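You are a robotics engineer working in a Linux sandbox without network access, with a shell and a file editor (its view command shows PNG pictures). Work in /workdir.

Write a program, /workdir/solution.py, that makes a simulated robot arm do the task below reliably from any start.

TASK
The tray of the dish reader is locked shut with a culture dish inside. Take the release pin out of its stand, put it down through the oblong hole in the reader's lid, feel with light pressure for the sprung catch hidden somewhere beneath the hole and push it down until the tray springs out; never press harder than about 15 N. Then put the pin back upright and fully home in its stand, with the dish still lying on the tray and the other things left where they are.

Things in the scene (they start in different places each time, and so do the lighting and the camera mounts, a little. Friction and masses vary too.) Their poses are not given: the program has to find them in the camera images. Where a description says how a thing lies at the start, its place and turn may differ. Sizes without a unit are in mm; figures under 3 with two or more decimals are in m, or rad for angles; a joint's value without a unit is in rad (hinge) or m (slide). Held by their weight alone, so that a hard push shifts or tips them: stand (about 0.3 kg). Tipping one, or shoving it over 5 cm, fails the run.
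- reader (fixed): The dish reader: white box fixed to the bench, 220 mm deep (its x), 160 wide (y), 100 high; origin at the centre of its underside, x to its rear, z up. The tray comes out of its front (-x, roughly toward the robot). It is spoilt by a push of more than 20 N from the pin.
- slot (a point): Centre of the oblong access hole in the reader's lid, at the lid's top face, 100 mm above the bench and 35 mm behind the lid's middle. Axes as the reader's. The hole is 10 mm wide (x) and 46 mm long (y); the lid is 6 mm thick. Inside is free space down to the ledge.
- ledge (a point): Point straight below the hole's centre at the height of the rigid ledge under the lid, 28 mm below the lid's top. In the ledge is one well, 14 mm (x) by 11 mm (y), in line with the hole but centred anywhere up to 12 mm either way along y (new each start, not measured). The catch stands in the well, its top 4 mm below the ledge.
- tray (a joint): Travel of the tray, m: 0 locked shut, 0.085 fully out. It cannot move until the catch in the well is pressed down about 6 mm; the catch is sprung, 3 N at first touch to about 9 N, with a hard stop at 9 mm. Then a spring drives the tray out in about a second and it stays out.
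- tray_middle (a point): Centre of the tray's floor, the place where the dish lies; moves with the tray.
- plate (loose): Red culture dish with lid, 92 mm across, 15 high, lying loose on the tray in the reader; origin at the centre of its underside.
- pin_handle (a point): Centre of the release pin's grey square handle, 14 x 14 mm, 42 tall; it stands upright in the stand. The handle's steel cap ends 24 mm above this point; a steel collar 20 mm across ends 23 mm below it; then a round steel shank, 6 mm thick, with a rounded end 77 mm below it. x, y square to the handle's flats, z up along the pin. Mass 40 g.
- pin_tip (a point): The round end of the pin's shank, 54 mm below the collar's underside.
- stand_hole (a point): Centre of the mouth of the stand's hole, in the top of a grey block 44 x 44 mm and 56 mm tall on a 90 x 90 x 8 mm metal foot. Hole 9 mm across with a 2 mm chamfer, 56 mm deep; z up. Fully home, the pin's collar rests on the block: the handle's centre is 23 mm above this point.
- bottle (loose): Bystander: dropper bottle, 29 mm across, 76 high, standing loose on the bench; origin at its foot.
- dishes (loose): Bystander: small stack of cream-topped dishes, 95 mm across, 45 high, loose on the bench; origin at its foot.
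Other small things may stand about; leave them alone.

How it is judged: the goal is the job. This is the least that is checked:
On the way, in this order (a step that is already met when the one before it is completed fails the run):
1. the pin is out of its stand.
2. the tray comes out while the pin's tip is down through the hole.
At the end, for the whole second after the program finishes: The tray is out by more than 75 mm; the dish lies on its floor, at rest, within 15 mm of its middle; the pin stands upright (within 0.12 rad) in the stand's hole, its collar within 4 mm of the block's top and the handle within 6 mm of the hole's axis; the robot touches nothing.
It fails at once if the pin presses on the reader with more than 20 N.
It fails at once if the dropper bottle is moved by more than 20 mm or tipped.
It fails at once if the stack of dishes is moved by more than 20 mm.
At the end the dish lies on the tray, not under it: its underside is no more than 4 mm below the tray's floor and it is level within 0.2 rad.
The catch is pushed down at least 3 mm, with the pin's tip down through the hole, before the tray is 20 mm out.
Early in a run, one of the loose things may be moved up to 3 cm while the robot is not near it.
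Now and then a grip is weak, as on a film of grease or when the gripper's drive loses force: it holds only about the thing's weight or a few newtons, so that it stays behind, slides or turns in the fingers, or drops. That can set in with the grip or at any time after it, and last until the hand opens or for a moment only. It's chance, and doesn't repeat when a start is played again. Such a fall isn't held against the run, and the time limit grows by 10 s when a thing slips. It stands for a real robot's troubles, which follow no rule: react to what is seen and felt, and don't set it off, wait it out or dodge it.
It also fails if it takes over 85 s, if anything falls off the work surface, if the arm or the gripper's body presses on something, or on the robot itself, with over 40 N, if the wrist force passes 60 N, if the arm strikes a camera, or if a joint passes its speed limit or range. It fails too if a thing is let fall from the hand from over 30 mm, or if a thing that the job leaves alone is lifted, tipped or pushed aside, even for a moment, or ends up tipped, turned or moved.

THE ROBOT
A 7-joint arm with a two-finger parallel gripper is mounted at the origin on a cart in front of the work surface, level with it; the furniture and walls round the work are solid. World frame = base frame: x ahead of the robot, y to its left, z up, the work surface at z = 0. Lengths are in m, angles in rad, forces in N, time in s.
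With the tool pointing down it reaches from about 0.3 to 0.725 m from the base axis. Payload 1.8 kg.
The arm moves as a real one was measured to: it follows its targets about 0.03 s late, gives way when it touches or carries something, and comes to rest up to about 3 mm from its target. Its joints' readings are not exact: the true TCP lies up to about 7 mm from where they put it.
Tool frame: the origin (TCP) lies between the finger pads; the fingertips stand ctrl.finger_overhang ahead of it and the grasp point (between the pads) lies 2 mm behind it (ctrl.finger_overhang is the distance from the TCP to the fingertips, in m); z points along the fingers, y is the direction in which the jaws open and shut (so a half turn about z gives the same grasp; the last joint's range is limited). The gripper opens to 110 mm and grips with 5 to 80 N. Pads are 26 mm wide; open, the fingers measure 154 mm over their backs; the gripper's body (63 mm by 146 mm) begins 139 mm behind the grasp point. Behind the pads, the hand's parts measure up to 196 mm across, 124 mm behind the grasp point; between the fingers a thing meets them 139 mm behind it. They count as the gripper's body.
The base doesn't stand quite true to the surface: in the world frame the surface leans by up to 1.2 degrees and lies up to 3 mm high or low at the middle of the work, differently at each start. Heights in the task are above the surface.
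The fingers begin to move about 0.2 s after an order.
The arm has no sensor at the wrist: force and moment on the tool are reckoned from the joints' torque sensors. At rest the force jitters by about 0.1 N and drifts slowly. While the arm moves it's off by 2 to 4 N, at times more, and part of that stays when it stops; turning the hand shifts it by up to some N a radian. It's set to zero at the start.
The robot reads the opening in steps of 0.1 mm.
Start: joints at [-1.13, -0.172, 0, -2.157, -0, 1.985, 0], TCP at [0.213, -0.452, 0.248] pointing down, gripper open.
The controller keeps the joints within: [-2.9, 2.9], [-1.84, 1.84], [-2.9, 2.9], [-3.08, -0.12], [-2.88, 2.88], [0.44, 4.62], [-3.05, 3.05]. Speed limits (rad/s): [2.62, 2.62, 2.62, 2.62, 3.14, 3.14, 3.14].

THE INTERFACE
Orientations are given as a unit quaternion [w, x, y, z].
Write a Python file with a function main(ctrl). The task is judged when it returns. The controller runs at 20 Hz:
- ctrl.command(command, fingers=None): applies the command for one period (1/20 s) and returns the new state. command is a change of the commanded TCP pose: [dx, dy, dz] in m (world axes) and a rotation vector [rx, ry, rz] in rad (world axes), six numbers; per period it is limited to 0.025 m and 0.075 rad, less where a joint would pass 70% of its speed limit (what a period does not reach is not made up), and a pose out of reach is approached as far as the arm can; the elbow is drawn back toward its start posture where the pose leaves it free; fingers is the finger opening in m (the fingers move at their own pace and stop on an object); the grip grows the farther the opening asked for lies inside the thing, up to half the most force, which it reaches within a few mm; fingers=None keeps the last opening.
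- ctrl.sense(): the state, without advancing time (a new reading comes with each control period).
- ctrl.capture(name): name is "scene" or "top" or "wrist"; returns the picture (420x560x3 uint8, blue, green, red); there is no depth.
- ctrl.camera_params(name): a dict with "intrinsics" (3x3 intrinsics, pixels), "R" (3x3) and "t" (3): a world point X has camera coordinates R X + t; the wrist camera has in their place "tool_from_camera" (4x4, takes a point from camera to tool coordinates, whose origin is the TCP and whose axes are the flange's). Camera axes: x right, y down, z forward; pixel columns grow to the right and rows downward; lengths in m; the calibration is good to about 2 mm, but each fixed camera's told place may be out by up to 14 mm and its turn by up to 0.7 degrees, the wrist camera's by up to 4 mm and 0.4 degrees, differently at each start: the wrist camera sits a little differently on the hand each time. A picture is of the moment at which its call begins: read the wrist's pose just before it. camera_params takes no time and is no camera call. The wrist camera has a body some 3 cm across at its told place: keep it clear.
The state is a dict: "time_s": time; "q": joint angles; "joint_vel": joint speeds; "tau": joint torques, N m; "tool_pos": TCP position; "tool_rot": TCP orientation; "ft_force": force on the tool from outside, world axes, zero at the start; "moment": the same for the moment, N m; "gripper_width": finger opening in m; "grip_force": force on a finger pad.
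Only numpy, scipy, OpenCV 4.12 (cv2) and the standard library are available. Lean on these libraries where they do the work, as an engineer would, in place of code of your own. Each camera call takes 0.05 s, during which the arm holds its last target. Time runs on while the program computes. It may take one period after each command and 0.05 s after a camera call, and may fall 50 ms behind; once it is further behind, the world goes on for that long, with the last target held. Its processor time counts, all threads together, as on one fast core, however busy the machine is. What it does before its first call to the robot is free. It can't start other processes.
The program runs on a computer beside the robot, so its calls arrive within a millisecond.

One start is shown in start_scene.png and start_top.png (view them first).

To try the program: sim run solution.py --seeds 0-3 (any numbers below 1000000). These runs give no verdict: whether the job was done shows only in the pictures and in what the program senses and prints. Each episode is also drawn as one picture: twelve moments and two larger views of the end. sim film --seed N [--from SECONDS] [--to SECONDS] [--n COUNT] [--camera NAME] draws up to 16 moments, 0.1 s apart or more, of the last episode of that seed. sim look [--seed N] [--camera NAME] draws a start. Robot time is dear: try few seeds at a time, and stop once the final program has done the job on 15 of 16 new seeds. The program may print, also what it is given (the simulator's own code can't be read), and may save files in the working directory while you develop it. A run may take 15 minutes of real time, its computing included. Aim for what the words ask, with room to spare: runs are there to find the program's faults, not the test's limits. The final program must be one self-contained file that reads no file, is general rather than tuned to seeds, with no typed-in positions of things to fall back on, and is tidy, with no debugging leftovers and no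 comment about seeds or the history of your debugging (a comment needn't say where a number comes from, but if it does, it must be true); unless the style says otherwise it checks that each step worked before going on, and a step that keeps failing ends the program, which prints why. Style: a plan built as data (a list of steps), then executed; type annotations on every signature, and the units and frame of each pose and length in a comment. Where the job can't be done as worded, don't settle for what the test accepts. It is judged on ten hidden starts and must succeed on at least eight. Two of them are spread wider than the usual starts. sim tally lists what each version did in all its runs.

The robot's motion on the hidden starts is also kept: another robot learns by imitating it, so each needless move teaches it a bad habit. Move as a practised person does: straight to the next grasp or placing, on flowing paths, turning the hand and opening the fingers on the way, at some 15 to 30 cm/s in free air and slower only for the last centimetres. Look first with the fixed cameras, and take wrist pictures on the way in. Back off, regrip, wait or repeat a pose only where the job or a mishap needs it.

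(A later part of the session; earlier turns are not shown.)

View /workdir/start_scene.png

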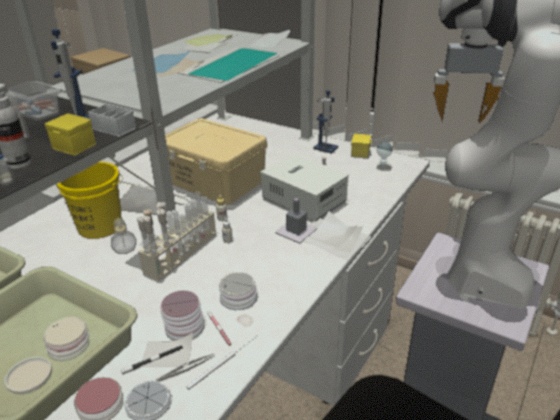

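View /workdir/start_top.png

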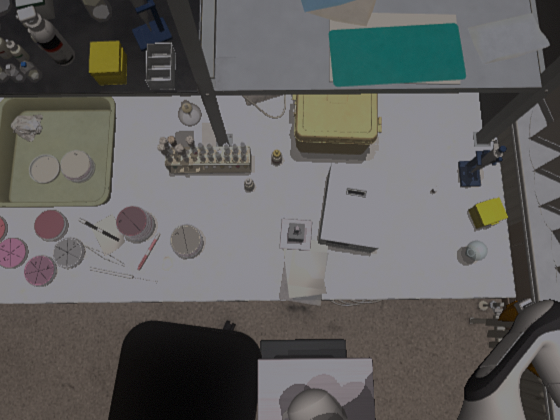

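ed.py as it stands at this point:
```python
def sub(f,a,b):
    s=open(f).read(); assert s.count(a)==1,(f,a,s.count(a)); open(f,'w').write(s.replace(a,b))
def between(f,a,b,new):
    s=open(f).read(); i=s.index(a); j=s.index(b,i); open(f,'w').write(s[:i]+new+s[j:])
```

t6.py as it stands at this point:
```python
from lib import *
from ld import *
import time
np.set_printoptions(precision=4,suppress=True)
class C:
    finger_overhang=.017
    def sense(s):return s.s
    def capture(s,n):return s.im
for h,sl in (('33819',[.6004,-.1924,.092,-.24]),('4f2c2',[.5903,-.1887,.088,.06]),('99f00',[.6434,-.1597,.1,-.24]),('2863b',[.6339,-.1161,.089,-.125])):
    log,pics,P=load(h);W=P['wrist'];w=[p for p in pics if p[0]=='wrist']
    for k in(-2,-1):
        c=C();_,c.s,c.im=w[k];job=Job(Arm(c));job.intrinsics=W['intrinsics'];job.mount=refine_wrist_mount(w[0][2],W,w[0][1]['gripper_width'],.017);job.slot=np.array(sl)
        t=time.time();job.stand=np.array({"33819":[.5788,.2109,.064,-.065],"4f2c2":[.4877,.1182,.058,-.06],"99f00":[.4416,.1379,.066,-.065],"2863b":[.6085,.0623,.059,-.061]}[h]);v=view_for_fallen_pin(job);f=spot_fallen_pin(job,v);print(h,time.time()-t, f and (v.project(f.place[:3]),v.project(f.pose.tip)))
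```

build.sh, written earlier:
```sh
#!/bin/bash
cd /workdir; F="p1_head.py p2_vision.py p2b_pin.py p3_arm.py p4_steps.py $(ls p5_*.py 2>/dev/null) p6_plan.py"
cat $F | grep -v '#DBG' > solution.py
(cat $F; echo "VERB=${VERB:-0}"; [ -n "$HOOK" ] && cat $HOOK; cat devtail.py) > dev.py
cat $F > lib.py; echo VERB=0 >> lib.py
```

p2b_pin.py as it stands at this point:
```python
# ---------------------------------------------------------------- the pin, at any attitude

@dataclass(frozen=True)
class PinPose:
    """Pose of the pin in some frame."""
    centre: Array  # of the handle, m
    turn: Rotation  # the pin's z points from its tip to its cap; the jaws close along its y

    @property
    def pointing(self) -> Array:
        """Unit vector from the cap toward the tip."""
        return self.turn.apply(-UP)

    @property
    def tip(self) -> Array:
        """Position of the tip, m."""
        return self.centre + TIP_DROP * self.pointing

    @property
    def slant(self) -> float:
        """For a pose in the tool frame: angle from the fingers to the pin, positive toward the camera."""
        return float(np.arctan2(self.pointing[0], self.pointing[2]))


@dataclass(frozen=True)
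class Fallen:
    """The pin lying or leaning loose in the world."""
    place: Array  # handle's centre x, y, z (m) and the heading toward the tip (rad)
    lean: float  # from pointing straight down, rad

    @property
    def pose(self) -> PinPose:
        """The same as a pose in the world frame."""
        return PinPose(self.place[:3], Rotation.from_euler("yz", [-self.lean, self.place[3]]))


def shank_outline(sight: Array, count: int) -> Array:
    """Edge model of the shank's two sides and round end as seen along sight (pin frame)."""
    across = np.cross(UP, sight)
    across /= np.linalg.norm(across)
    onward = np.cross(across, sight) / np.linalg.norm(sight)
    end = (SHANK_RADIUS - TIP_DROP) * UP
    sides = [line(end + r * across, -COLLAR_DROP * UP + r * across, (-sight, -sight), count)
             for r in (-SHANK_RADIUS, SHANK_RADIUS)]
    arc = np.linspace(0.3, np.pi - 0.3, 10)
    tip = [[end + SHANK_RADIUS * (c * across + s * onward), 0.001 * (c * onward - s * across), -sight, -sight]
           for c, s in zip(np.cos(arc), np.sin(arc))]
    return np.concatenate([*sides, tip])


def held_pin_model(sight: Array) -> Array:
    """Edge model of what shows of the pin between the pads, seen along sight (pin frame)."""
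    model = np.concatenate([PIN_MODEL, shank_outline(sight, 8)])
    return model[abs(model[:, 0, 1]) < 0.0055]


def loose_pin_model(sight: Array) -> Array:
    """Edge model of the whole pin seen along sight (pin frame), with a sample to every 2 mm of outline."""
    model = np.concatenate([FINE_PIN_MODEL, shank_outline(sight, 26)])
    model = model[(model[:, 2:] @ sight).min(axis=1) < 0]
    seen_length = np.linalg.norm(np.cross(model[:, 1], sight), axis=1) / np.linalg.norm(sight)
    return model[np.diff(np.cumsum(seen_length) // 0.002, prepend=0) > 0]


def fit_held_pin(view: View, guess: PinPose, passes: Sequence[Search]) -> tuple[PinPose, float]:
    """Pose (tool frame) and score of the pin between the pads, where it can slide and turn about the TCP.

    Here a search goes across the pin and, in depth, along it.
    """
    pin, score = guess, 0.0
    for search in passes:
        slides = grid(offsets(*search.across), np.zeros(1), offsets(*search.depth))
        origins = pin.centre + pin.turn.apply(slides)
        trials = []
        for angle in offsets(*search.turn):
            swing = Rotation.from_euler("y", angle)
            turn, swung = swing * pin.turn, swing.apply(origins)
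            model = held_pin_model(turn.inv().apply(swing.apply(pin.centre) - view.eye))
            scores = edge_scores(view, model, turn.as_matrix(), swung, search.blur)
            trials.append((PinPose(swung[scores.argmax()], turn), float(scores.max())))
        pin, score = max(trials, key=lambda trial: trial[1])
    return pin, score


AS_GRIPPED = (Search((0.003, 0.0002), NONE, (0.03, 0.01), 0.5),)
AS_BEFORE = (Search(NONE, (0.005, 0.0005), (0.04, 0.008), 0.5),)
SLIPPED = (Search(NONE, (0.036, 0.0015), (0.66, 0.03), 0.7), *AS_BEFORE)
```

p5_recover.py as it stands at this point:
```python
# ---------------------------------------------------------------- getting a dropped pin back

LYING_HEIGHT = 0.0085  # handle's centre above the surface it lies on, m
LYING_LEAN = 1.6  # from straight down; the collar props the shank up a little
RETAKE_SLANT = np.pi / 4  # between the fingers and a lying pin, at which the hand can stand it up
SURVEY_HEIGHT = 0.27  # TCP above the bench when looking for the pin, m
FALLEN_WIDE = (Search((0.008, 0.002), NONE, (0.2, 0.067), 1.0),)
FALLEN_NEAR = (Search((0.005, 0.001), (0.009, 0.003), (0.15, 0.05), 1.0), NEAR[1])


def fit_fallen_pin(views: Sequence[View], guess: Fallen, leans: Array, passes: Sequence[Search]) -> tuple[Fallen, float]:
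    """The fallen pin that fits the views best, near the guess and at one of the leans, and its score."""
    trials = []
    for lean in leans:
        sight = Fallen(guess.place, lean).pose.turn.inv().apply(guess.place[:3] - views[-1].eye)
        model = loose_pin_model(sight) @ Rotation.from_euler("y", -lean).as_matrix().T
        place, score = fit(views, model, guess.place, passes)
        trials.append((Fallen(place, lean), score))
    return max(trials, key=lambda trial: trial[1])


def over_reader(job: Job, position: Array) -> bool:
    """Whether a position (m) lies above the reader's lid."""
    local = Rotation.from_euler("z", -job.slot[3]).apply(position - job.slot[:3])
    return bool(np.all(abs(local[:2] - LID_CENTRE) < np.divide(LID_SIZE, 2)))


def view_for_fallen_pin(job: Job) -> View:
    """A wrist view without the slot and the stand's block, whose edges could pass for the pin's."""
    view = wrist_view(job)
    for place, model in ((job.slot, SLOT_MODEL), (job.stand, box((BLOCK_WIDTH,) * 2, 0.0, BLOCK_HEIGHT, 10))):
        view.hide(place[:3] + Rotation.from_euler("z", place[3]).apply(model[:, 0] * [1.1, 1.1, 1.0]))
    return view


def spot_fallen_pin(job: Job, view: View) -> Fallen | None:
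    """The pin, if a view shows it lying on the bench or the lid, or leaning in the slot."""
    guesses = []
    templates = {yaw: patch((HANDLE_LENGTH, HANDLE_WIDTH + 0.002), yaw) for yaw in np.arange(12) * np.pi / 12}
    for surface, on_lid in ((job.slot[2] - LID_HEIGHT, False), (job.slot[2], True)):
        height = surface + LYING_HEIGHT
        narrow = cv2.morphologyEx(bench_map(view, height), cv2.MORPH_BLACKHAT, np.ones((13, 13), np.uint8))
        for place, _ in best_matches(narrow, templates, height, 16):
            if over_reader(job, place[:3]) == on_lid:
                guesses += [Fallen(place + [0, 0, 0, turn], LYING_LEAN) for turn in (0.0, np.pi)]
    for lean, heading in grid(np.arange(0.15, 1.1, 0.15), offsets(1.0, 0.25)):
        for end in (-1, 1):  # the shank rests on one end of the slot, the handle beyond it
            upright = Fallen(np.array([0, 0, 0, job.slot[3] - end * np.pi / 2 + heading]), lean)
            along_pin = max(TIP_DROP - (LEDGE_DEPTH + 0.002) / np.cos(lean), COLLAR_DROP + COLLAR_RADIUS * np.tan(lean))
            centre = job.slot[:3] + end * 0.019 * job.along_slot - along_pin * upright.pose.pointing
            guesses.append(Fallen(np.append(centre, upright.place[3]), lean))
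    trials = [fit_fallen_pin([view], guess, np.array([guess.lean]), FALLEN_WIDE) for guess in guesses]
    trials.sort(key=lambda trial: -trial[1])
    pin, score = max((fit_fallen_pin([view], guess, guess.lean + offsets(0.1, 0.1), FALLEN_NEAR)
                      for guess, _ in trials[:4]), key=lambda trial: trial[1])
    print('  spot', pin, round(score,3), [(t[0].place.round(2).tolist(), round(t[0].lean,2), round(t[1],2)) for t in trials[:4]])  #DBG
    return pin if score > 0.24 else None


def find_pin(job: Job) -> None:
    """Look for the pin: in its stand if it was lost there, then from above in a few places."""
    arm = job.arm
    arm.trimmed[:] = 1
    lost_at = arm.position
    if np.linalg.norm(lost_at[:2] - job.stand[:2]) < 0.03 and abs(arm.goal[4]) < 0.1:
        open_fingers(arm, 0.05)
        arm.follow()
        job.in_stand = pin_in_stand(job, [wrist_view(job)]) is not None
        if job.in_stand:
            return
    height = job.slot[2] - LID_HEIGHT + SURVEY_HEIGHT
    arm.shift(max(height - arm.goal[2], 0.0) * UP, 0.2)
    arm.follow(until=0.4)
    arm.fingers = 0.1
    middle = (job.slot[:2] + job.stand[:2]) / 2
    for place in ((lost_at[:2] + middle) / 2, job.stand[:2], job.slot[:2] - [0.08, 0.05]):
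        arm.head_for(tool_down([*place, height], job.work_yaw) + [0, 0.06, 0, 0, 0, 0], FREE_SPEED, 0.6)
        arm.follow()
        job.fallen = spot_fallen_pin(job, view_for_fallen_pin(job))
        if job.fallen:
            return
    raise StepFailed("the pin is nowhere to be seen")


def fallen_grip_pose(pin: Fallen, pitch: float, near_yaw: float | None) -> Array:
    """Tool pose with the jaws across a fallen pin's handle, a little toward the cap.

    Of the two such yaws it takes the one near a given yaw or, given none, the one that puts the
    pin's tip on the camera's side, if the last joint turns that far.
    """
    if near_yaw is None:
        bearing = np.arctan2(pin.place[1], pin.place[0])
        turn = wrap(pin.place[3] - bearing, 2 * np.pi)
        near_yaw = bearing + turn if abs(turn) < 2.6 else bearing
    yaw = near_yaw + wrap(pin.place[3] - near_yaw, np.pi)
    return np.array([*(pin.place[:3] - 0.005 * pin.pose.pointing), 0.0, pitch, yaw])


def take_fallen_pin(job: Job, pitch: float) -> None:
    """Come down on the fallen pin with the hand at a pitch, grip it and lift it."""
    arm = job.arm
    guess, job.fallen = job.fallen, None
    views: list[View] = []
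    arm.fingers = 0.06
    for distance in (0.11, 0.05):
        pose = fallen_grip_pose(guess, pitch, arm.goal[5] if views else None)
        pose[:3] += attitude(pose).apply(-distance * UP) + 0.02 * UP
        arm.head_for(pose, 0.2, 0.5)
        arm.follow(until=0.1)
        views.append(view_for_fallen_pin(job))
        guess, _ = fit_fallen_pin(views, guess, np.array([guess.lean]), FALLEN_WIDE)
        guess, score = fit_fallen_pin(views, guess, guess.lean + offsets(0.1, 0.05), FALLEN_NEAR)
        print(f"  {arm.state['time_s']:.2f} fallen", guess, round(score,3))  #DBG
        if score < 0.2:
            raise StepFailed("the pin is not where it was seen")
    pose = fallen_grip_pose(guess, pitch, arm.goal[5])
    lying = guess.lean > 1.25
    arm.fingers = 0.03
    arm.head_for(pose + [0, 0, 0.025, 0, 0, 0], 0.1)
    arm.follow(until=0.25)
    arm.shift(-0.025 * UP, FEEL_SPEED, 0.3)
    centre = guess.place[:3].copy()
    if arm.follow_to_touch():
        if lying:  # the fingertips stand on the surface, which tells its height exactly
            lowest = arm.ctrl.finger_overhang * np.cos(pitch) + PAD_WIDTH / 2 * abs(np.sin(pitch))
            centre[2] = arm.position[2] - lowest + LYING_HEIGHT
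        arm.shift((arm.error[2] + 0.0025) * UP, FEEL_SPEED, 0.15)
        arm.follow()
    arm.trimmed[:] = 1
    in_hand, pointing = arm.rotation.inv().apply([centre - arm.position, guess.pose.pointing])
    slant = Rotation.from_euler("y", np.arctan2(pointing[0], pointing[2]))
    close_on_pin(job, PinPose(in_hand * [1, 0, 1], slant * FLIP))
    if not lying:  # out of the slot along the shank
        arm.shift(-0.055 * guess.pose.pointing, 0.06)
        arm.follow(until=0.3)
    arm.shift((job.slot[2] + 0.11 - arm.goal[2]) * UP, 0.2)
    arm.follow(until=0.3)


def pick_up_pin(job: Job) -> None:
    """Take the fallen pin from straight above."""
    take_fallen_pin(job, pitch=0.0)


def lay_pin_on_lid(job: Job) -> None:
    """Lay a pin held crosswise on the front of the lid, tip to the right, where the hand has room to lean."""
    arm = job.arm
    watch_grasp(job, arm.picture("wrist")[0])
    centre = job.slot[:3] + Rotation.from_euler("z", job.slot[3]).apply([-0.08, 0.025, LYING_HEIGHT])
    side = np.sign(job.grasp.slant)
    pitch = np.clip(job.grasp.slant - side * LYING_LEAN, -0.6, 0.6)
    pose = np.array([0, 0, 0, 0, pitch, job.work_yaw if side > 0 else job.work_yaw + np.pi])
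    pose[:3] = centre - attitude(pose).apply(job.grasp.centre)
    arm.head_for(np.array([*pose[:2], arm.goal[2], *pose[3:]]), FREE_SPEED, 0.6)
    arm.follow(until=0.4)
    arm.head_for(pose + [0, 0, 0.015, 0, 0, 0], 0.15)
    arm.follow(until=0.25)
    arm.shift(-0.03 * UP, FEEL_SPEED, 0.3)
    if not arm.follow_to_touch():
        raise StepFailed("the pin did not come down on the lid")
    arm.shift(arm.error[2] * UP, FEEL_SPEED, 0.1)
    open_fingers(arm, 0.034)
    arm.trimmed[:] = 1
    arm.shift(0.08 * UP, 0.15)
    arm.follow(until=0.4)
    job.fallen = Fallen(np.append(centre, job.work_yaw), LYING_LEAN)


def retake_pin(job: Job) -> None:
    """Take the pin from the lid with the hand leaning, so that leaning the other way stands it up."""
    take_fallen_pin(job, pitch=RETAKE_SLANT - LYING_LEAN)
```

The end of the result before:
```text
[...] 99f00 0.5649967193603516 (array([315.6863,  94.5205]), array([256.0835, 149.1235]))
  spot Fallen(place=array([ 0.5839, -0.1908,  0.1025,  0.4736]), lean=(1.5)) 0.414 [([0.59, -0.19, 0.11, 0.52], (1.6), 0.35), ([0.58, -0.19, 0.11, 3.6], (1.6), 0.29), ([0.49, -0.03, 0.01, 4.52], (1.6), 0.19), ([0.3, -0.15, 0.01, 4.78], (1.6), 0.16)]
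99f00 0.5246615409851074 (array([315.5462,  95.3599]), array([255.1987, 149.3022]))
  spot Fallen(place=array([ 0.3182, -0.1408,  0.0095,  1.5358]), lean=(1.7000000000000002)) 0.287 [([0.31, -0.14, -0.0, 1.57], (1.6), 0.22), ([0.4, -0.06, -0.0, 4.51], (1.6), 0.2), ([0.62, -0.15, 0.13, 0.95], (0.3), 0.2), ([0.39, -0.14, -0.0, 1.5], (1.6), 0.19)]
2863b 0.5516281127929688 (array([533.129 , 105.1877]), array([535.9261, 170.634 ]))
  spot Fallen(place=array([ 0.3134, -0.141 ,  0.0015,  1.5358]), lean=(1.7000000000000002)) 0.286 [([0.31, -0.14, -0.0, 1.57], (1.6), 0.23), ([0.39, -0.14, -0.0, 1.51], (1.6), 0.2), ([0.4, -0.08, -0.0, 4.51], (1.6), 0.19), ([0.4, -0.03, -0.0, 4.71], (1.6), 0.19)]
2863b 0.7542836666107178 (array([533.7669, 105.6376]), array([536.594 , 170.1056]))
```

```bash
cd /workdir; python3 - <<'E'
from ed import *
sub('p2b_pin.py','def fit_held_pin','''def leaning_pin_model(sight: Array) -> Array:
    """Edge model of the cap, collar and handle, whichever way its flats face, seen along sight (pin frame)."""
    across = np.cross(UP, sight)
    across *= 0.55 * HANDLE_WIDTH / np.linalg.norm(across)
    half = HANDLE_LENGTH / 2 * UP
    sides = [line(side - half, side + half, (-sight, -sight), 12) for side in (-across, across)]
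    model = np.concatenate([PIN_RINGS, *sides])
    return model[(model[:, 2:] @ sight).min(axis=1) < 0]


def fit_held_pin''')
sub('p2b_pin.py','def loose_pin_model','def lying_pin_model')
sub('p2b_pin.py','''    @property
    def pose(self)''','''    @property
    def lying(self) -> bool:
        """Whether it lies flat rather than leans in the slot."""
        return self.lean > 1.3

    @property
    def pose(self)''')
sub('p5_recover.py','''        model = loose_pin_model(sight) @ Rotation.from_euler("y", -lean).as_matrix().T
''','''        upright = lying_pin_model(sight) if guess.lying else leaning_pin_model(sight)
        model = upright @ Rotation.from_euler("y", -lean).as_matrix().T
''')
sub('p5_recover.py','score > 0.24','score > 0.34')
sub('p5_recover.py','score < 0.2:','score < 0.28:')
sub('p5_recover.py','    lying = guess.lean > 1.25\n','')
sub('p5_recover.py','if lying:','if guess.lying:')
sub('p5_recover.py','if not lying:','if not guess.lying:')
E
./build.sh; python3 t6.py | sed 's/np.float64//g'
```

```text
  spot Fallen(place=array([ 0.6673,  0.0104, -0.0075,  1.9954]), lean=(1.7000000000000002)) 0.485 [([0.67, 0.01, 0.0, 1.96], (1.6), 0.42), ([0.67, 0.0, 0.0, 5.1], (1.6), 0.28), ([0.56, 0.18, 0.0, -0.2], (1.6), 0.25), ([0.6, 0.17, 0.0, 3.2], (1.6), 0.21)]
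33819 0.6112558841705322 (array([251.8756, 296.2724]), array([286.8033, 340.9266]))
  spot Fallen(place=array([ 0.6677,  0.0115, -0.0095,  1.9954]), lean=(1.7000000000000002)) 0.471 [([0.67, 0.01, 0.0, 1.96], (1.6), 0.41), ([0.56, 0.18, 0.0, -0.2], (1.6), 0.27), ([0.67, 0.0, 0.0, 5.1], (1.6), 0.26), ([0.6, 0.17, 0.0, 3.2], (1.6), 0.2)]
33819 0.6040515899658203 (array([252.7128, 297.167 ]), array([287.56  , 341.7016]))
  spot Fallen(place=array([ 0.6205, -0.0251,  0.0065,  1.3348]), lean=(1.6)) 0.313 [([0.62, -0.02, -0.0, 1.37], (1.6), 0.22), ([0.3, -0.17, -0.0, 4.58], (1.6), 0.18), ([0.32, -0.17, -0.0, 1.51], (1.6), 0.17), ([0.59, -0.22, 0.13, 0.7], (0.15), 0.17)]
4f2c2 0.622523307800293 None
  spot Fallen(place=array([ 0.5935,  0.0822, -0.0065,  0.8982]), lean=(1.6)) 0.439 [([0.59, 0.08, -0.0, 0.91], (1.6), 0.4), ([0.62, 0.11, -0.0, 4.26], (1.6), 0.29), ([0.59, 0.08, -0.0, 4.12], (1.6), 0.22), ([0.3, -0.17, -0.0, 4.58], (1.6), 0.18)]
4f2c2 0.626715898513794 (array([262.7332, 357.216 ]), array([225.9351, 394.855 ]))
  spot Fallen(place=array([ 0.5839, -0.1911,  0.1025,  0.4866]), lean=(1.5)) 0.417 [([0.59, -0.19, 0.11, 0.46], (1.6), 0.34), ([0.58, -0.19, 0.11, 3.6], (1.6), 0.29), ([0.49, -0.02, 0.01, 4.52], (1.6), 0.18), ([0.62, -0.18, 0.13, 0.26], (0.6), 0.17)]
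99f00 0.5923669338226318 (array([315.6863,  94.5205]), array([256.0835, 149.1235]))
  spot Fallen(place=array([ 0.5839, -0.1908,  0.1025,  0.4736]), lean=(1.5)) 0.414 [([0.59, -0.19, 0.11, 0.52], (1.6), 0.35), ([0.58, -0.19, 0.11, 3.6], (1.6), 0.29), ([0.49, -0.03, 0.01, 4.52], (1.6), 0.19), ([0.62, -0.18, 0.14, 0.38], (0.3), 0.17)]
99f00 0.6073460578918457 (array([315.5462,  95.3599]), array([255.1987, 149.3022]))
  spot Fallen(place=array([ 0.6175, -0.1532,  0.1386,  0.9658]), lean=(0.3)) 0.532 [([0.62, -0.15, 0.13, 0.95], (0.3), 0.46), ([0.62, -0.15, 0.13, 0.99], (0.45), 0.42), ([0.62, -0.15, 0.13, 1.01], (0.45), 0.41), ([0.62, -0.15, 0.13, 0.9], (0.45), 0.4)]
2863b 0.3595907688140869 (array([281.524 , 122.6583]), array([270.6388, 145.1827]))
  spot Fallen(place=array([ 0.6176, -0.1527,  0.1446,  0.9958]), lean=(0.3)) 0.497 [([0.62, -0.15, 0.13, 0.95], (0.3), 0.43), ([0.62, -0.15, 0.13, 0.99], (0.45), 0.38), ([0.62, -0.15, 0.13, 1.01], (0.45), 0.37), ([0.62, -0.15, 0.13, 0.99], (0.3), 0.36)]
2863b 0.36872100830078125 (array([282.0792, 124.0007]), array([271.6187, 146.976 ]))
```

```bash
cd /workdir; cat > hook1.py <<'E'
def _hook(r,fingers):
    import hashlib
    st=r.c.sense();t=st['time_s']
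    h=hashlib.md5(r.c.camera_params('top')['t'].tobytes()).hexdigest()[:5]
    t0={'33819':6.6,'4f2c2':5.6,'99f00':9.6,'2863b':10.0}[h]
    return .03 if t0<t<t0+.5 else fingers
E
HOOK=hook1.py ./build.sh; sim run dev.py --seeds 2-5 | sed 's/np.float64//g' | grep -v ' red '
```

```text
seed 2: ran (69.45 s, 2.25 s of it while the program computed)
  peaks (forces smoothed over 0.04 s; joint_speed as a share of its limit): {'wrist_N': 7.79, 'joint_speed': 0.6}
  printed:
      survey [ 0.61  -0.195  0.1   -0.3  ] [0.595 0.207 0.064 0.   ] [1.6369 1.1702] [1.4414 0.9889]
      3.15 stand [ 0.5796  0.2128  0.059  -0.08  ] 0.426 [0.5796 0.1807 0.1814]
      3.25 pin [0.5796 0.2128 0.082  0.29  ] 0.365
      3.95 stand [ 0.5788  0.2109  0.064  -0.065 ] 0.396 [0.5832 0.2114 0.1358]
      4.05 pin [0.5786 0.2102 0.087  0.325 ] 0.35
      5.15 gripped 0.011868 39.999817069619894 [0.3999 0.     0.008 ] -0.02 0.35744544863700867
      5.60 grasp [ 0.4099 -0.     -0.4919] -0.02 [-1.13    0.     76.4927] 0.376
    7.5 s: could not carry the pin to the slot: the pin has left the fingers
      spot Fallen(place=array([ 0.6759, -0.0623,  0.0025,  2.3882]), lean=(1.5)) 0.523 [([0.68, -0.06, 0.01, 2.42], (1.6), 0.44), ([0.49, -0.09, 0.01, 6.09], (1.6), 0.32), ([0.53, -0.09, 0.11, 6.09], (1.6), 0.31), ([0.68, -0.06, 0.01, 5.56], (1.6), 0.31)]
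      14.39 fallen Fallen(place=array([ 0.6792, -0.0636, -0.0005,  2.4232]), lean=(1.45)) 0.48
      15.39 fallen Fallen(place=array([ 0.6811, -0.0654, -0.0085,  2.4232]), lean=(1.4)) 0.472
      17.19 gripped 0.011592 39.99306678771973 [11.1277  0.      9.3513] 1.44271592101624 0.3516620695590973
      18.39 grasp [10.779   0.      9.1161] 1.459 [87.2959  0.     17.7282] 0.401
      26.04 fallen Fallen(place=array([ 0.541 , -0.1454,  0.0965, -1.7368]), lean=(1.5)) 0.172
    26.0 s: could not take the pin at a slant: the pin is not where it was seen
      spot Fallen(place=array([ 0.554 , -0.15  ,  0.0965,  4.5526]), lean=(1.7000000000000002)) 0.272 [([0.55, -0.15, 0.11, 4.52], (1.6), 0.22), ([0.55, -0.14, 0.11, 1.38], (1.6), 0.19), ([0.6, -0.16, 0.14, -0.94], (0.45), 0.17), ([0.66, -0.18, 0.12, -2.87], (1.05), 0.15)]
      spot Fallen(place=array([ 0.6575,  0.1252, -0.0035,  4.6582]), lean=(1.5)) 0.214 [([0.65, 0.12, 0.01, 4.77], (1.6), 0.17), ([0.71, 0.1, 0.01, 1.7], (1.6), 0.17), ([0.66, 0.13, 0.01, 1.63], (1.6), 0.16), ([0.3, 0.19, 0.01, 0.13], (1.6), 0.15)]
      spot Fallen(place=array([ 0.5566, -0.1502,  0.1005,  4.5634]), lean=(1.5)) 0.584 [([0.56, -0.15, 0.11, 4.58], (1.6), 0.47), ([0.56, -0.15, 0.11, 1.37], (1.6), 0.27), ([0.59, -0.21, 0.14, 0.65], (0.3), 0.18), ([0.6, -0.19, 0.11, 1.31], (1.6), 0.18)]
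      34.12 fallen Fallen(place=array([ 0.5561, -0.1502,  0.1045,  4.5484]), lean=(1.4)) 0.536
      35.12 fallen Fallen(place=array([ 0.5561, -0.1502,  0.1045,  4.5484]), lean=(1.3499999999999999)) 0.541
      37.27 gripped 0.011592 40.05034040368628 [6.4592 0.     9.106 ] 1.3914508567832025 0.34948569536209106
      37.97 grasp [6.5144 0.     8.6297] 1.453 [82.9849  0.     17.6446] 0.375
      41.92 fallen Fallen(place=array([ 0.5383, -0.1543,  0.0965, -1.8338]), lean=(1.6500000000000001)) 0.498
      42.97 fallen Fallen(place=array([ 0.5412, -0.1475,  0.1075, -1.8488]), lean=(1.6)) 0.411
      45.15 gripped 0.011453999999999999 40.07070926112647 [-4.5387  0.     15.4141] 0.8232897465225617 0.35898056626319885
      45.85 grasp [-4.5387  0.     15.4141] 0.823 [51.932   0.     67.7597] 0.382
      48.30 grasp [-4.2979  0.     15.7201] 0.815 [51.7523  0.     68.5158] 0.571
      48.40 stand [ 0.5795  0.2127  0.063  -0.065 ] 0.583 [ 0.6044  1.7849 -1.      0.    ] [0.5787 0.2115 0.0938]
      50.40 seat 0.05215417078995732 [0.3849 0.1627 2.6337] [-2.3853 -1.991   5.9963]
      51.65 pin [ 0.5814  0.2149  0.086  -0.337 ] 0.368
      52.75 stand [ 0.5784  0.2104  0.064  -0.065 ] 0.506 [0.5756 0.2058 0.1722]
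      52.85 pin [ 0.5789  0.2113  0.087  -0.241 ] 0.39
      53.45 stand [ 0.5787  0.2109  0.063  -0.065 ] 0.466 [0.579  0.2112 0.1371]
      53.55 pin [ 0.5796  0.2113  0.086  -0.395 ] 0.41
      54.65 gripped 0.011868 39.99918390911262 [0. 0. 0.] -0.02 0.34519296884536743
      55.10 grasp [ 0.014  -0.     -0.4998] -0.028 [-2.1417  0.     76.47  ] 0.357
      56.95 slot [ 0.6003 -0.1928  0.092  -0.24  ] 0.656 [ 0.6021 -0.1454  0.1349]
      57.05 grasp [0. 0. 0.] -0.02 [-1.5399  0.     76.9846] 0.467
      57.40 slot [ 0.6003 -0.1926  0.092  -0.24  ] 0.456 [ 0.6018 -0.2052  0.1255]
      57.50 grasp [ 0.01   -0.     -0.4999] -0.02 [-1.5299  0.     76.4847] 0.418
      59.35 touch True 0.027815371260951585 [0.2207 0.0156 1.5242] [-1.6435  0.1168  6.4669]
      59.85 grasp [ 0.01   -0.     -0.4999] -0.02 [-1.5299  0.     76.4847] 0.461
      59.95 grasp [ 0.01   -0.     -0.4999] -0.02 [-1.5299  0.     76.4847] 0.458
      59.95 found at -4.357941575271117 31.81537126095159
      62.35 grasp [0. 0. 0.] -0.012 [-0.924   0.     76.9945] 0.427
      64.60 grasp [0. 0. 0.] -0.02 [-1.5399  0.     76.9846] 0.394
      64.70 stand [ 0.5797  0.212   0.058  -0.08  ] 0.38 [  0.9634   1.0844  -5.     -15.    ] [0.5786 0.2103 0.0935]
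      66.60 seat 0.04955676509882385 [ 0.6335 -0.0314  2.2967] [-1.6312 -2.4033  5.2782]
      67.80 pin [ 0.5799  0.2118  0.081  -0.14  ] 0.443
    Done: the tray is out and the pin is back in its stand.
    id 33819
seed 3: stopped at 18.04 s: the force at the wrist passed 60 N (18.04 s, 1.43 s of it while the program computed)
  peaks (forces smoothed over 0.04 s; joint_speed as a share of its limit): {'wrist_N': 60.45, 'joint_speed': 0.32}
  printed:
      survey [ 0.59   -0.2075  0.1     0.    ] [ 0.4885  0.1     0.064  -0.18  ] [1.6281 1.018 ] [1.5242 1.1867]
      2.60 stand [ 0.4881  0.1188  0.057  -0.06  ] 0.375 [0.4757 0.0756 0.1818]
      2.70 pin [ 0.4876  0.1184  0.08   -0.256 ] 0.266
      3.30 stand [ 0.4877  0.1182  0.058  -0.06  ] 0.377 [0.4879 0.1151 0.1323]
      3.40 pin [ 0.4872  0.118   0.081  -0.256 ] 0.254
      4.50 gripped 0.011868 40.560129934733595 [0.2   0.    0.002] -0.01 0.2989189922809601
      4.95 grasp [0.2    0.     0.0036] -0.018 [-1.186   0.     76.9911] 0.318
    6.5 s: could not carry the pin to the slot: the pin has left the fingers
      spot Fallen(place=array([ 0.5856, -0.1642,  0.1273, -1.2048]), lean=(0.35)) 0.337 [([0.58, -0.16, 0.14, -1.32], (0.45), 0.24), ([0.3, 0.06, 0.01, 5.95], (1.6), 0.24), ([0.58, -0.16, 0.14, -1.27], (0.45), 0.23), ([0.58, -0.17, 0.14, -1.37], (0.45), 0.22)]
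      spot Fallen(place=array([0.2983, 0.1607, 0.0055, 0.4694]), lean=(1.5)) 0.215 [([0.3, 0.16, 0.01, 3.73], (1.6), 0.16), ([0.67, 0.13, 0.01, -0.07], (1.6), 0.14), ([0.3, 0.16, 0.01, 0.58], (1.6), 0.13), ([0.42, 0.43, 0.01, 2.95], (1.6), 0.13)]
      spot Fallen(place=array([ 0.301 , -0.2186,  0.0045, -0.065 ]), lean=(1.5)) 0.255 [([0.29, -0.22, 0.01, 3.21], (1.6), 0.21), ([0.31, -0.22, 0.01, 0.0], (1.6), 0.21), ([0.43, -0.07, 0.01, 4.78], (1.6), 0.16), ([0.53, -0.09, 0.01, 4.26], (1.6), 0.13)]
    12.3 s: could not find the pin: the pin is nowhere to be seen
      spot Fallen(place=array([ 0.6111, -0.0808,  0.0205,  0.4046]), lean=(1.5)) 0.455 [([0.3, -0.13, 0.01, 3.07], (1.6), 0.24), ([0.58, -0.17, 0.14, -0.94], (0.3), 0.23), ([0.58, -0.17, 0.14, -1.12], (0.3), 0.2), ([0.62, -0.08, 0.01, 0.39], (1.6), 0.2)]
      17.18 fallen Fallen(place=array([ 0.6121, -0.0801,  0.0095,  0.4046]), lean=(1.55)) 0.49
seed 4: ran (64.13 s, 1.23 s of it while the program computed)
  peaks (forces smoothed over 0.04 s; joint_speed as a share of its limit): {'wrist_N': 7.46, 'joint_speed': 0.52}
  printed:
      survey [ 0.625  -0.1625  0.1    -0.3   ] [0.432  0.1355 0.064  0.    ] [1.5614 1.0024] [1.6029 1.0609]
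      2.65 stand [ 0.4416  0.1377  0.067  -0.065 ] 0.534 [0.4228 0.1129 0.1815]
      2.75 pin [0.4425 0.1377 0.09   0.325 ] 0.364
      3.50 stand [ 0.4416  0.1379  0.066  -0.065 ] 0.498 [0.4408 0.1376 0.1399]
      3.60 pin [0.4425 0.1379 0.089  0.325 ] 0.374
      4.70 gripped 0.011868 39.995880834030686 [0. 0. 0.] -0.01 0.4067903757095337
      5.15 grasp [-0.001  0.     0.5  ] -0.002 [-0.155   0.     77.4998] 0.422
      6.80 slot [ 0.644 -0.16   0.098 -0.24 ] 0.721 [ 0.5926 -0.1251  0.1347]
      6.90 grasp [-0.001  0.     0.5  ] -0.002 [-0.155   0.     77.4998] 0.534
      7.25 slot [ 0.6436 -0.16    0.099  -0.255 ] 0.489 [ 0.6295 -0.1736  0.1276]
      7.35 grasp [0.014 0.    3.5  ] 0.004 [ 0.322   0.     80.4994] 0.5
      9.20 touch True 0.027810453385679695 [0.3513 0.1733 1.5298] [0.2873 3.1596 6.6623]
      9.70 grasp [0.07   0.     3.4993] 0.02 [ 1.6099  0.     80.4839] 0.47
      10.05 grasp [-0.6109 -0.     -5.9688] 0.102 [ 7.2294  0.     70.631 ] 0.237
      10.40 grasp [-23.835   -0.     -29.5955] 0.678 [24.4622  0.     30.3743] 0.227
    10.4 s: could not feel for the catch: the pin has slipped in the fingers
    10.5 s: could not carry the pin to its stand: the pin has left the fingers
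      spot Fallen(place=array([ 0.6518, -0.1018,  0.1101, -1.6108]), lean=(1.15)) 0.437 [([0.65, -0.1, 0.12, -1.62], (1.05), 0.35), ([0.65, -0.1, 0.11, 4.58], (1.6), 0.34), ([0.65, -0.1, 0.12, -1.58], (1.05), 0.33), ([0.65, -0.1, 0.11, 1.44], (1.6), 0.33)]
      13.63 fallen Fallen(place=array([ 0.6519, -0.1007,  0.0981, -1.7298]), lean=(1.25)) 0.509
      14.63 fallen Fallen(place=array([ 0.6528, -0.0974,  0.0901, -1.7148]), lean=(1.25)) 0.508
      16.18 gripped 0.010074 39.99815594404936 [ 3.8599  0.     29.1456] 1.2183025834831485 0.3051486015319824
      17.88 grasp [ 2.775   0.     32.5097] 1.008 [67.9114  0.     73.5736] 0.293
      21.48 fallen Fallen(place=array([ 0.5713, -0.1222,  0.1045, -1.8558]), lean=(1.6500000000000001)) 0.451
      22.48 fallen Fallen(place=array([ 0.5713, -0.1189,  0.1085, -1.8258]), lean=(1.6500000000000001)) 0.456
      24.48 gripped 0.009798 40.00514684411428 [-6.7162  0.     13.7915] 0.8507243003604126 0.4372560977935791
    24.9 s: could not take the pin at a slant: the pin has left the fingers
      spot Fallen(place=array([ 0.5743, -0.1181,  0.1045,  4.4506]), lean=(1.7000000000000002)) 0.609 [([0.57, -0.12, 0.11, 4.45], (1.6), 0.54), ([0.57, -0.12, 0.11, 1.31], (1.6), 0.34), ([0.69, -0.13, 0.12, -3.03], (1.05), 0.19), ([0.3, 0.06, 0.01, 1.44], (1.6), 0.18)]
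      28.35 fallen Fallen(place=array([ 0.5741, -0.1175,  0.1025,  4.4656]), lean=(1.6)) 0.528
      29.35 fallen Fallen(place=array([ 0.5739, -0.1178,  0.1105,  4.4656]), lean=(1.5)) 0.539
      31.40 gripped 0.010487999999999999 40.019300184176245 [ 5.3168 -0.      9.2464] 1.5429285274273536 0.3284958600997925
      32.05 grasp [ 3.1667  0.     14.3737] 0.883 [62.657   0.     63.2603] 0.403
      35.75 fallen Fallen(place=array([ 0.5699, -0.1199,  0.1095, -1.9448]), lean=(1.6500000000000001)) 0.539
      36.75 fallen Fallen(place=array([ 0.5699, -0.1205,  0.1085, -1.9448]), lean=(1.6500000000000001)) 0.496
      38.90 gripped 0.009798 39.99756683244868 [-6.7667  0.     13.8464] 0.8505040192070704 0.4385184943675995
      39.55 grasp [-6.7667  0.     13.8464] 0.851 [51.1075  0.     64.6359] 0.456
      42.00 grasp [-6.5041  0.     14.1246] 0.843 [50.962   0.     65.3755] 0.534
      42.10 stand [ 0.444   0.1374  0.068  -0.08  ] 0.479 [  2.4271  -0.5411   2.     -15.    ] [0.4412 0.1393 0.0965]
      44.15 seat 0.05541721585842033 [0.5949 1.2607 2.3571] [0.9789 1.7969 4.501 ]
      45.40 pin [ 0.445   0.1354  0.091  -0.314 ] 0.352
      46.55 stand [ 0.4432  0.1375  0.066  -0.065 ] 0.434 [0.4405 0.1324 0.1779]
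      46.65 pin [ 0.4449  0.1363  0.089  -0.397 ] 0.369
      47.25 stand [ 0.4433  0.1375  0.065  -0.065 ] 0.443 [0.4442 0.1361 0.1399]
      47.35 pin [ 0.4445  0.1368  0.088  -0.221 ] 0.379
      48.45 gripped 0.011316 39.99235804301861 [0.4 0.  0. ] 0.0 0.41232600808143616
      48.90 grasp [0.404  0.     0.4968] 0.008 [ 1.02    0.     77.4943] 0.414
      50.60 slot [ 0.6435 -0.1601  0.1    -0.24  ] 0.725 [ 0.6138 -0.1308  0.1336]
      50.70 grasp [0.4 0.  0. ] 0.0 [ 0.4  0.  77. ] 0.514
      51.05 slot [ 0.6435 -0.1595  0.099  -0.24  ] 0.512 [ 0.6404 -0.1714  0.1283]
      51.15 grasp [0.4 0.  0. ] 0.0 [ 0.4  0.  77. ] 0.486
      53.05 touch True 0.02808526510990013 [ 0.3461 -0.0107  2.7548] [-0.2206  2.1155  7.0234]
      53.55 grasp [ 0.3999  0.     -0.0064] 0.016 [ 1.6319  0.     76.9837] 0.435
      54.10 grasp [0.404  0.     0.4968] 0.008 [ 1.02    0.     77.4943] 0.496
      54.55 grasp [0.4 0.  0. ] 0.0 [ 0.4  0.  77. ] 0.508
      54.55 found at 7.600958478310533 32.085265109900135
      56.95 grasp [0.4 0.  0. ] 0.0 [ 0.4  0.  77. ] 0.5
      59.00 grasp [0.4 0.  0. ] 0.0 [ 0.4  0.  77. ] 0.437
      59.10 stand [ 0.4452  0.1366  0.063  -0.08  ] 0.367 [  1.9181  -0.8151  -2.     -15.    ] [0.4429 0.1378 0.0949]
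      61.10 seat 0.05258892887968887 [0.4145 0.2278 2.2513] [-1.1974  1.5943  5.8972]
      62.30 pin [ 0.4464  0.1373  0.086  -0.392 ] 0.372
    Done: the tray is out and the pin is back in its stand.
    id 99f00
seed 5: ran (30.94 s, 0.44 s of it while the program computed)
  peaks (forces smoothed over 0.04 s; joint_speed as a share of its limit): {'wrist_N': 7.77, 'joint_speed': 0.37}
  printed:
      survey [ 0.6275 -0.1225  0.1    -0.1   ] [ 0.605   0.0535  0.064  -0.156 ] [1.5935 1.301 ] [1.4527 1.1925]
      2.65 stand [ 0.6085  0.0623  0.059  -0.061 ] 0.548 [0.584  0.0269 0.1819]
      2.75 pin [ 0.6087  0.0616  0.082  -0.159 ] 0.397
      3.35 stand [ 0.6085  0.0623  0.059  -0.061 ] 0.496 [0.608  0.0599 0.1335]
      3.45 pin [ 0.6087  0.0614  0.082  -0.179 ] 0.383
      4.55 gripped 0.011868 43.360368286957964 [-0.2    0.    -0.004] -0.02 0.40362414717674255
      5.00 grasp [-0.1859 -0.     -0.5054] -0.028 [-2.3416  0.     76.4644] 0.409
      6.10 slot [ 0.6338 -0.1166  0.091  -0.125 ] 0.688 [ 0.6211 -0.0852  0.135 ]
      6.20 grasp [-0.19   -0.     -0.5039] -0.02 [-1.7299  0.     76.4807] 0.528
      6.55 slot [ 0.6339 -0.1161  0.089  -0.125 ] 0.465 [ 0.6271 -0.1316  0.1253]
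      6.65 grasp [-0.1859 -0.     -0.5054] -0.028 [-2.3416  0.     76.4644] 0.491
      8.65 touch True 0.031297089279001614 [ 0.2157 -0.0382  2.5431] [2.5376 0.3311 6.4986]
      8.90 grasp [-0.19   -0.     -0.5039] -0.02 [-1.7299  0.     76.4807] 0.518
      8.90 found at -11.529950657004392 31.297089279001614
      10.70 grasp [ 2.4336 -0.     -7.6235] -0.334 [-22.8088   0.      65.1214] 0.273
    10.8 s: could not carry the pin to its stand: the pin has left the fingers
      spot Fallen(place=array([ 0.6403, -0.159 ,  0.1163,  1.8948]), lean=(0.35)) 0.546 [([0.64, -0.15, 0.13, 1.95], (0.45), 0.43), ([0.64, -0.15, 0.13, 1.99], (0.45), 0.43), ([0.64, -0.16, 0.13, 1.9], (0.3), 0.42), ([0.64, -0.15, 0.13, 1.83], (0.45), 0.41)]
      16.89 fallen Fallen(place=array([ 0.6416, -0.1566,  0.1173,  1.8798]), lean=(0.44999999999999996)) 0.554
      17.89 fallen Fallen(place=array([ 0.6405, -0.1544,  0.1293,  1.8948]), lean=(0.44999999999999996)) 0.554
      19.99 gripped 0.011868 39.98880529543385 [1.3869 0.     4.3043] 0.45025317967285317 0.40602001547813416
      21.69 grasp [1.6045 0.     4.7545] 0.45 [35.1144  0.     74.0804] 0.493
      26.09 grasp [1.6424 0.     4.7415] 0.458 [35.7059  0.     73.7971] 0.554
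      26.19 stand [ 0.6085  0.0635  0.059  -0.061 ] 0.493 [0.  1.2 0.  0. ] [0.608  0.0622 0.0888]
      28.24 seat 0.05352274315189857 [0.5065 0.3336 2.8153] [ 0.3913 -4.456   7.8587]
      29.44 pin [ 0.6094  0.064   0.082  -0.197 ] 0.49
    Done: the tray is out and the pin is back in its stand.
    id 2863b
seed 2 drawn, picture: /workdir/pics/film_19_2.png
seed 3 drawn, picture: /workdir/pics/film_19_3.png
seed 4 drawn, picture: /workdir/pics/film_19_4.png
seed 5 drawn, picture: /workdir/pics/film_19_5.png
4 run
```

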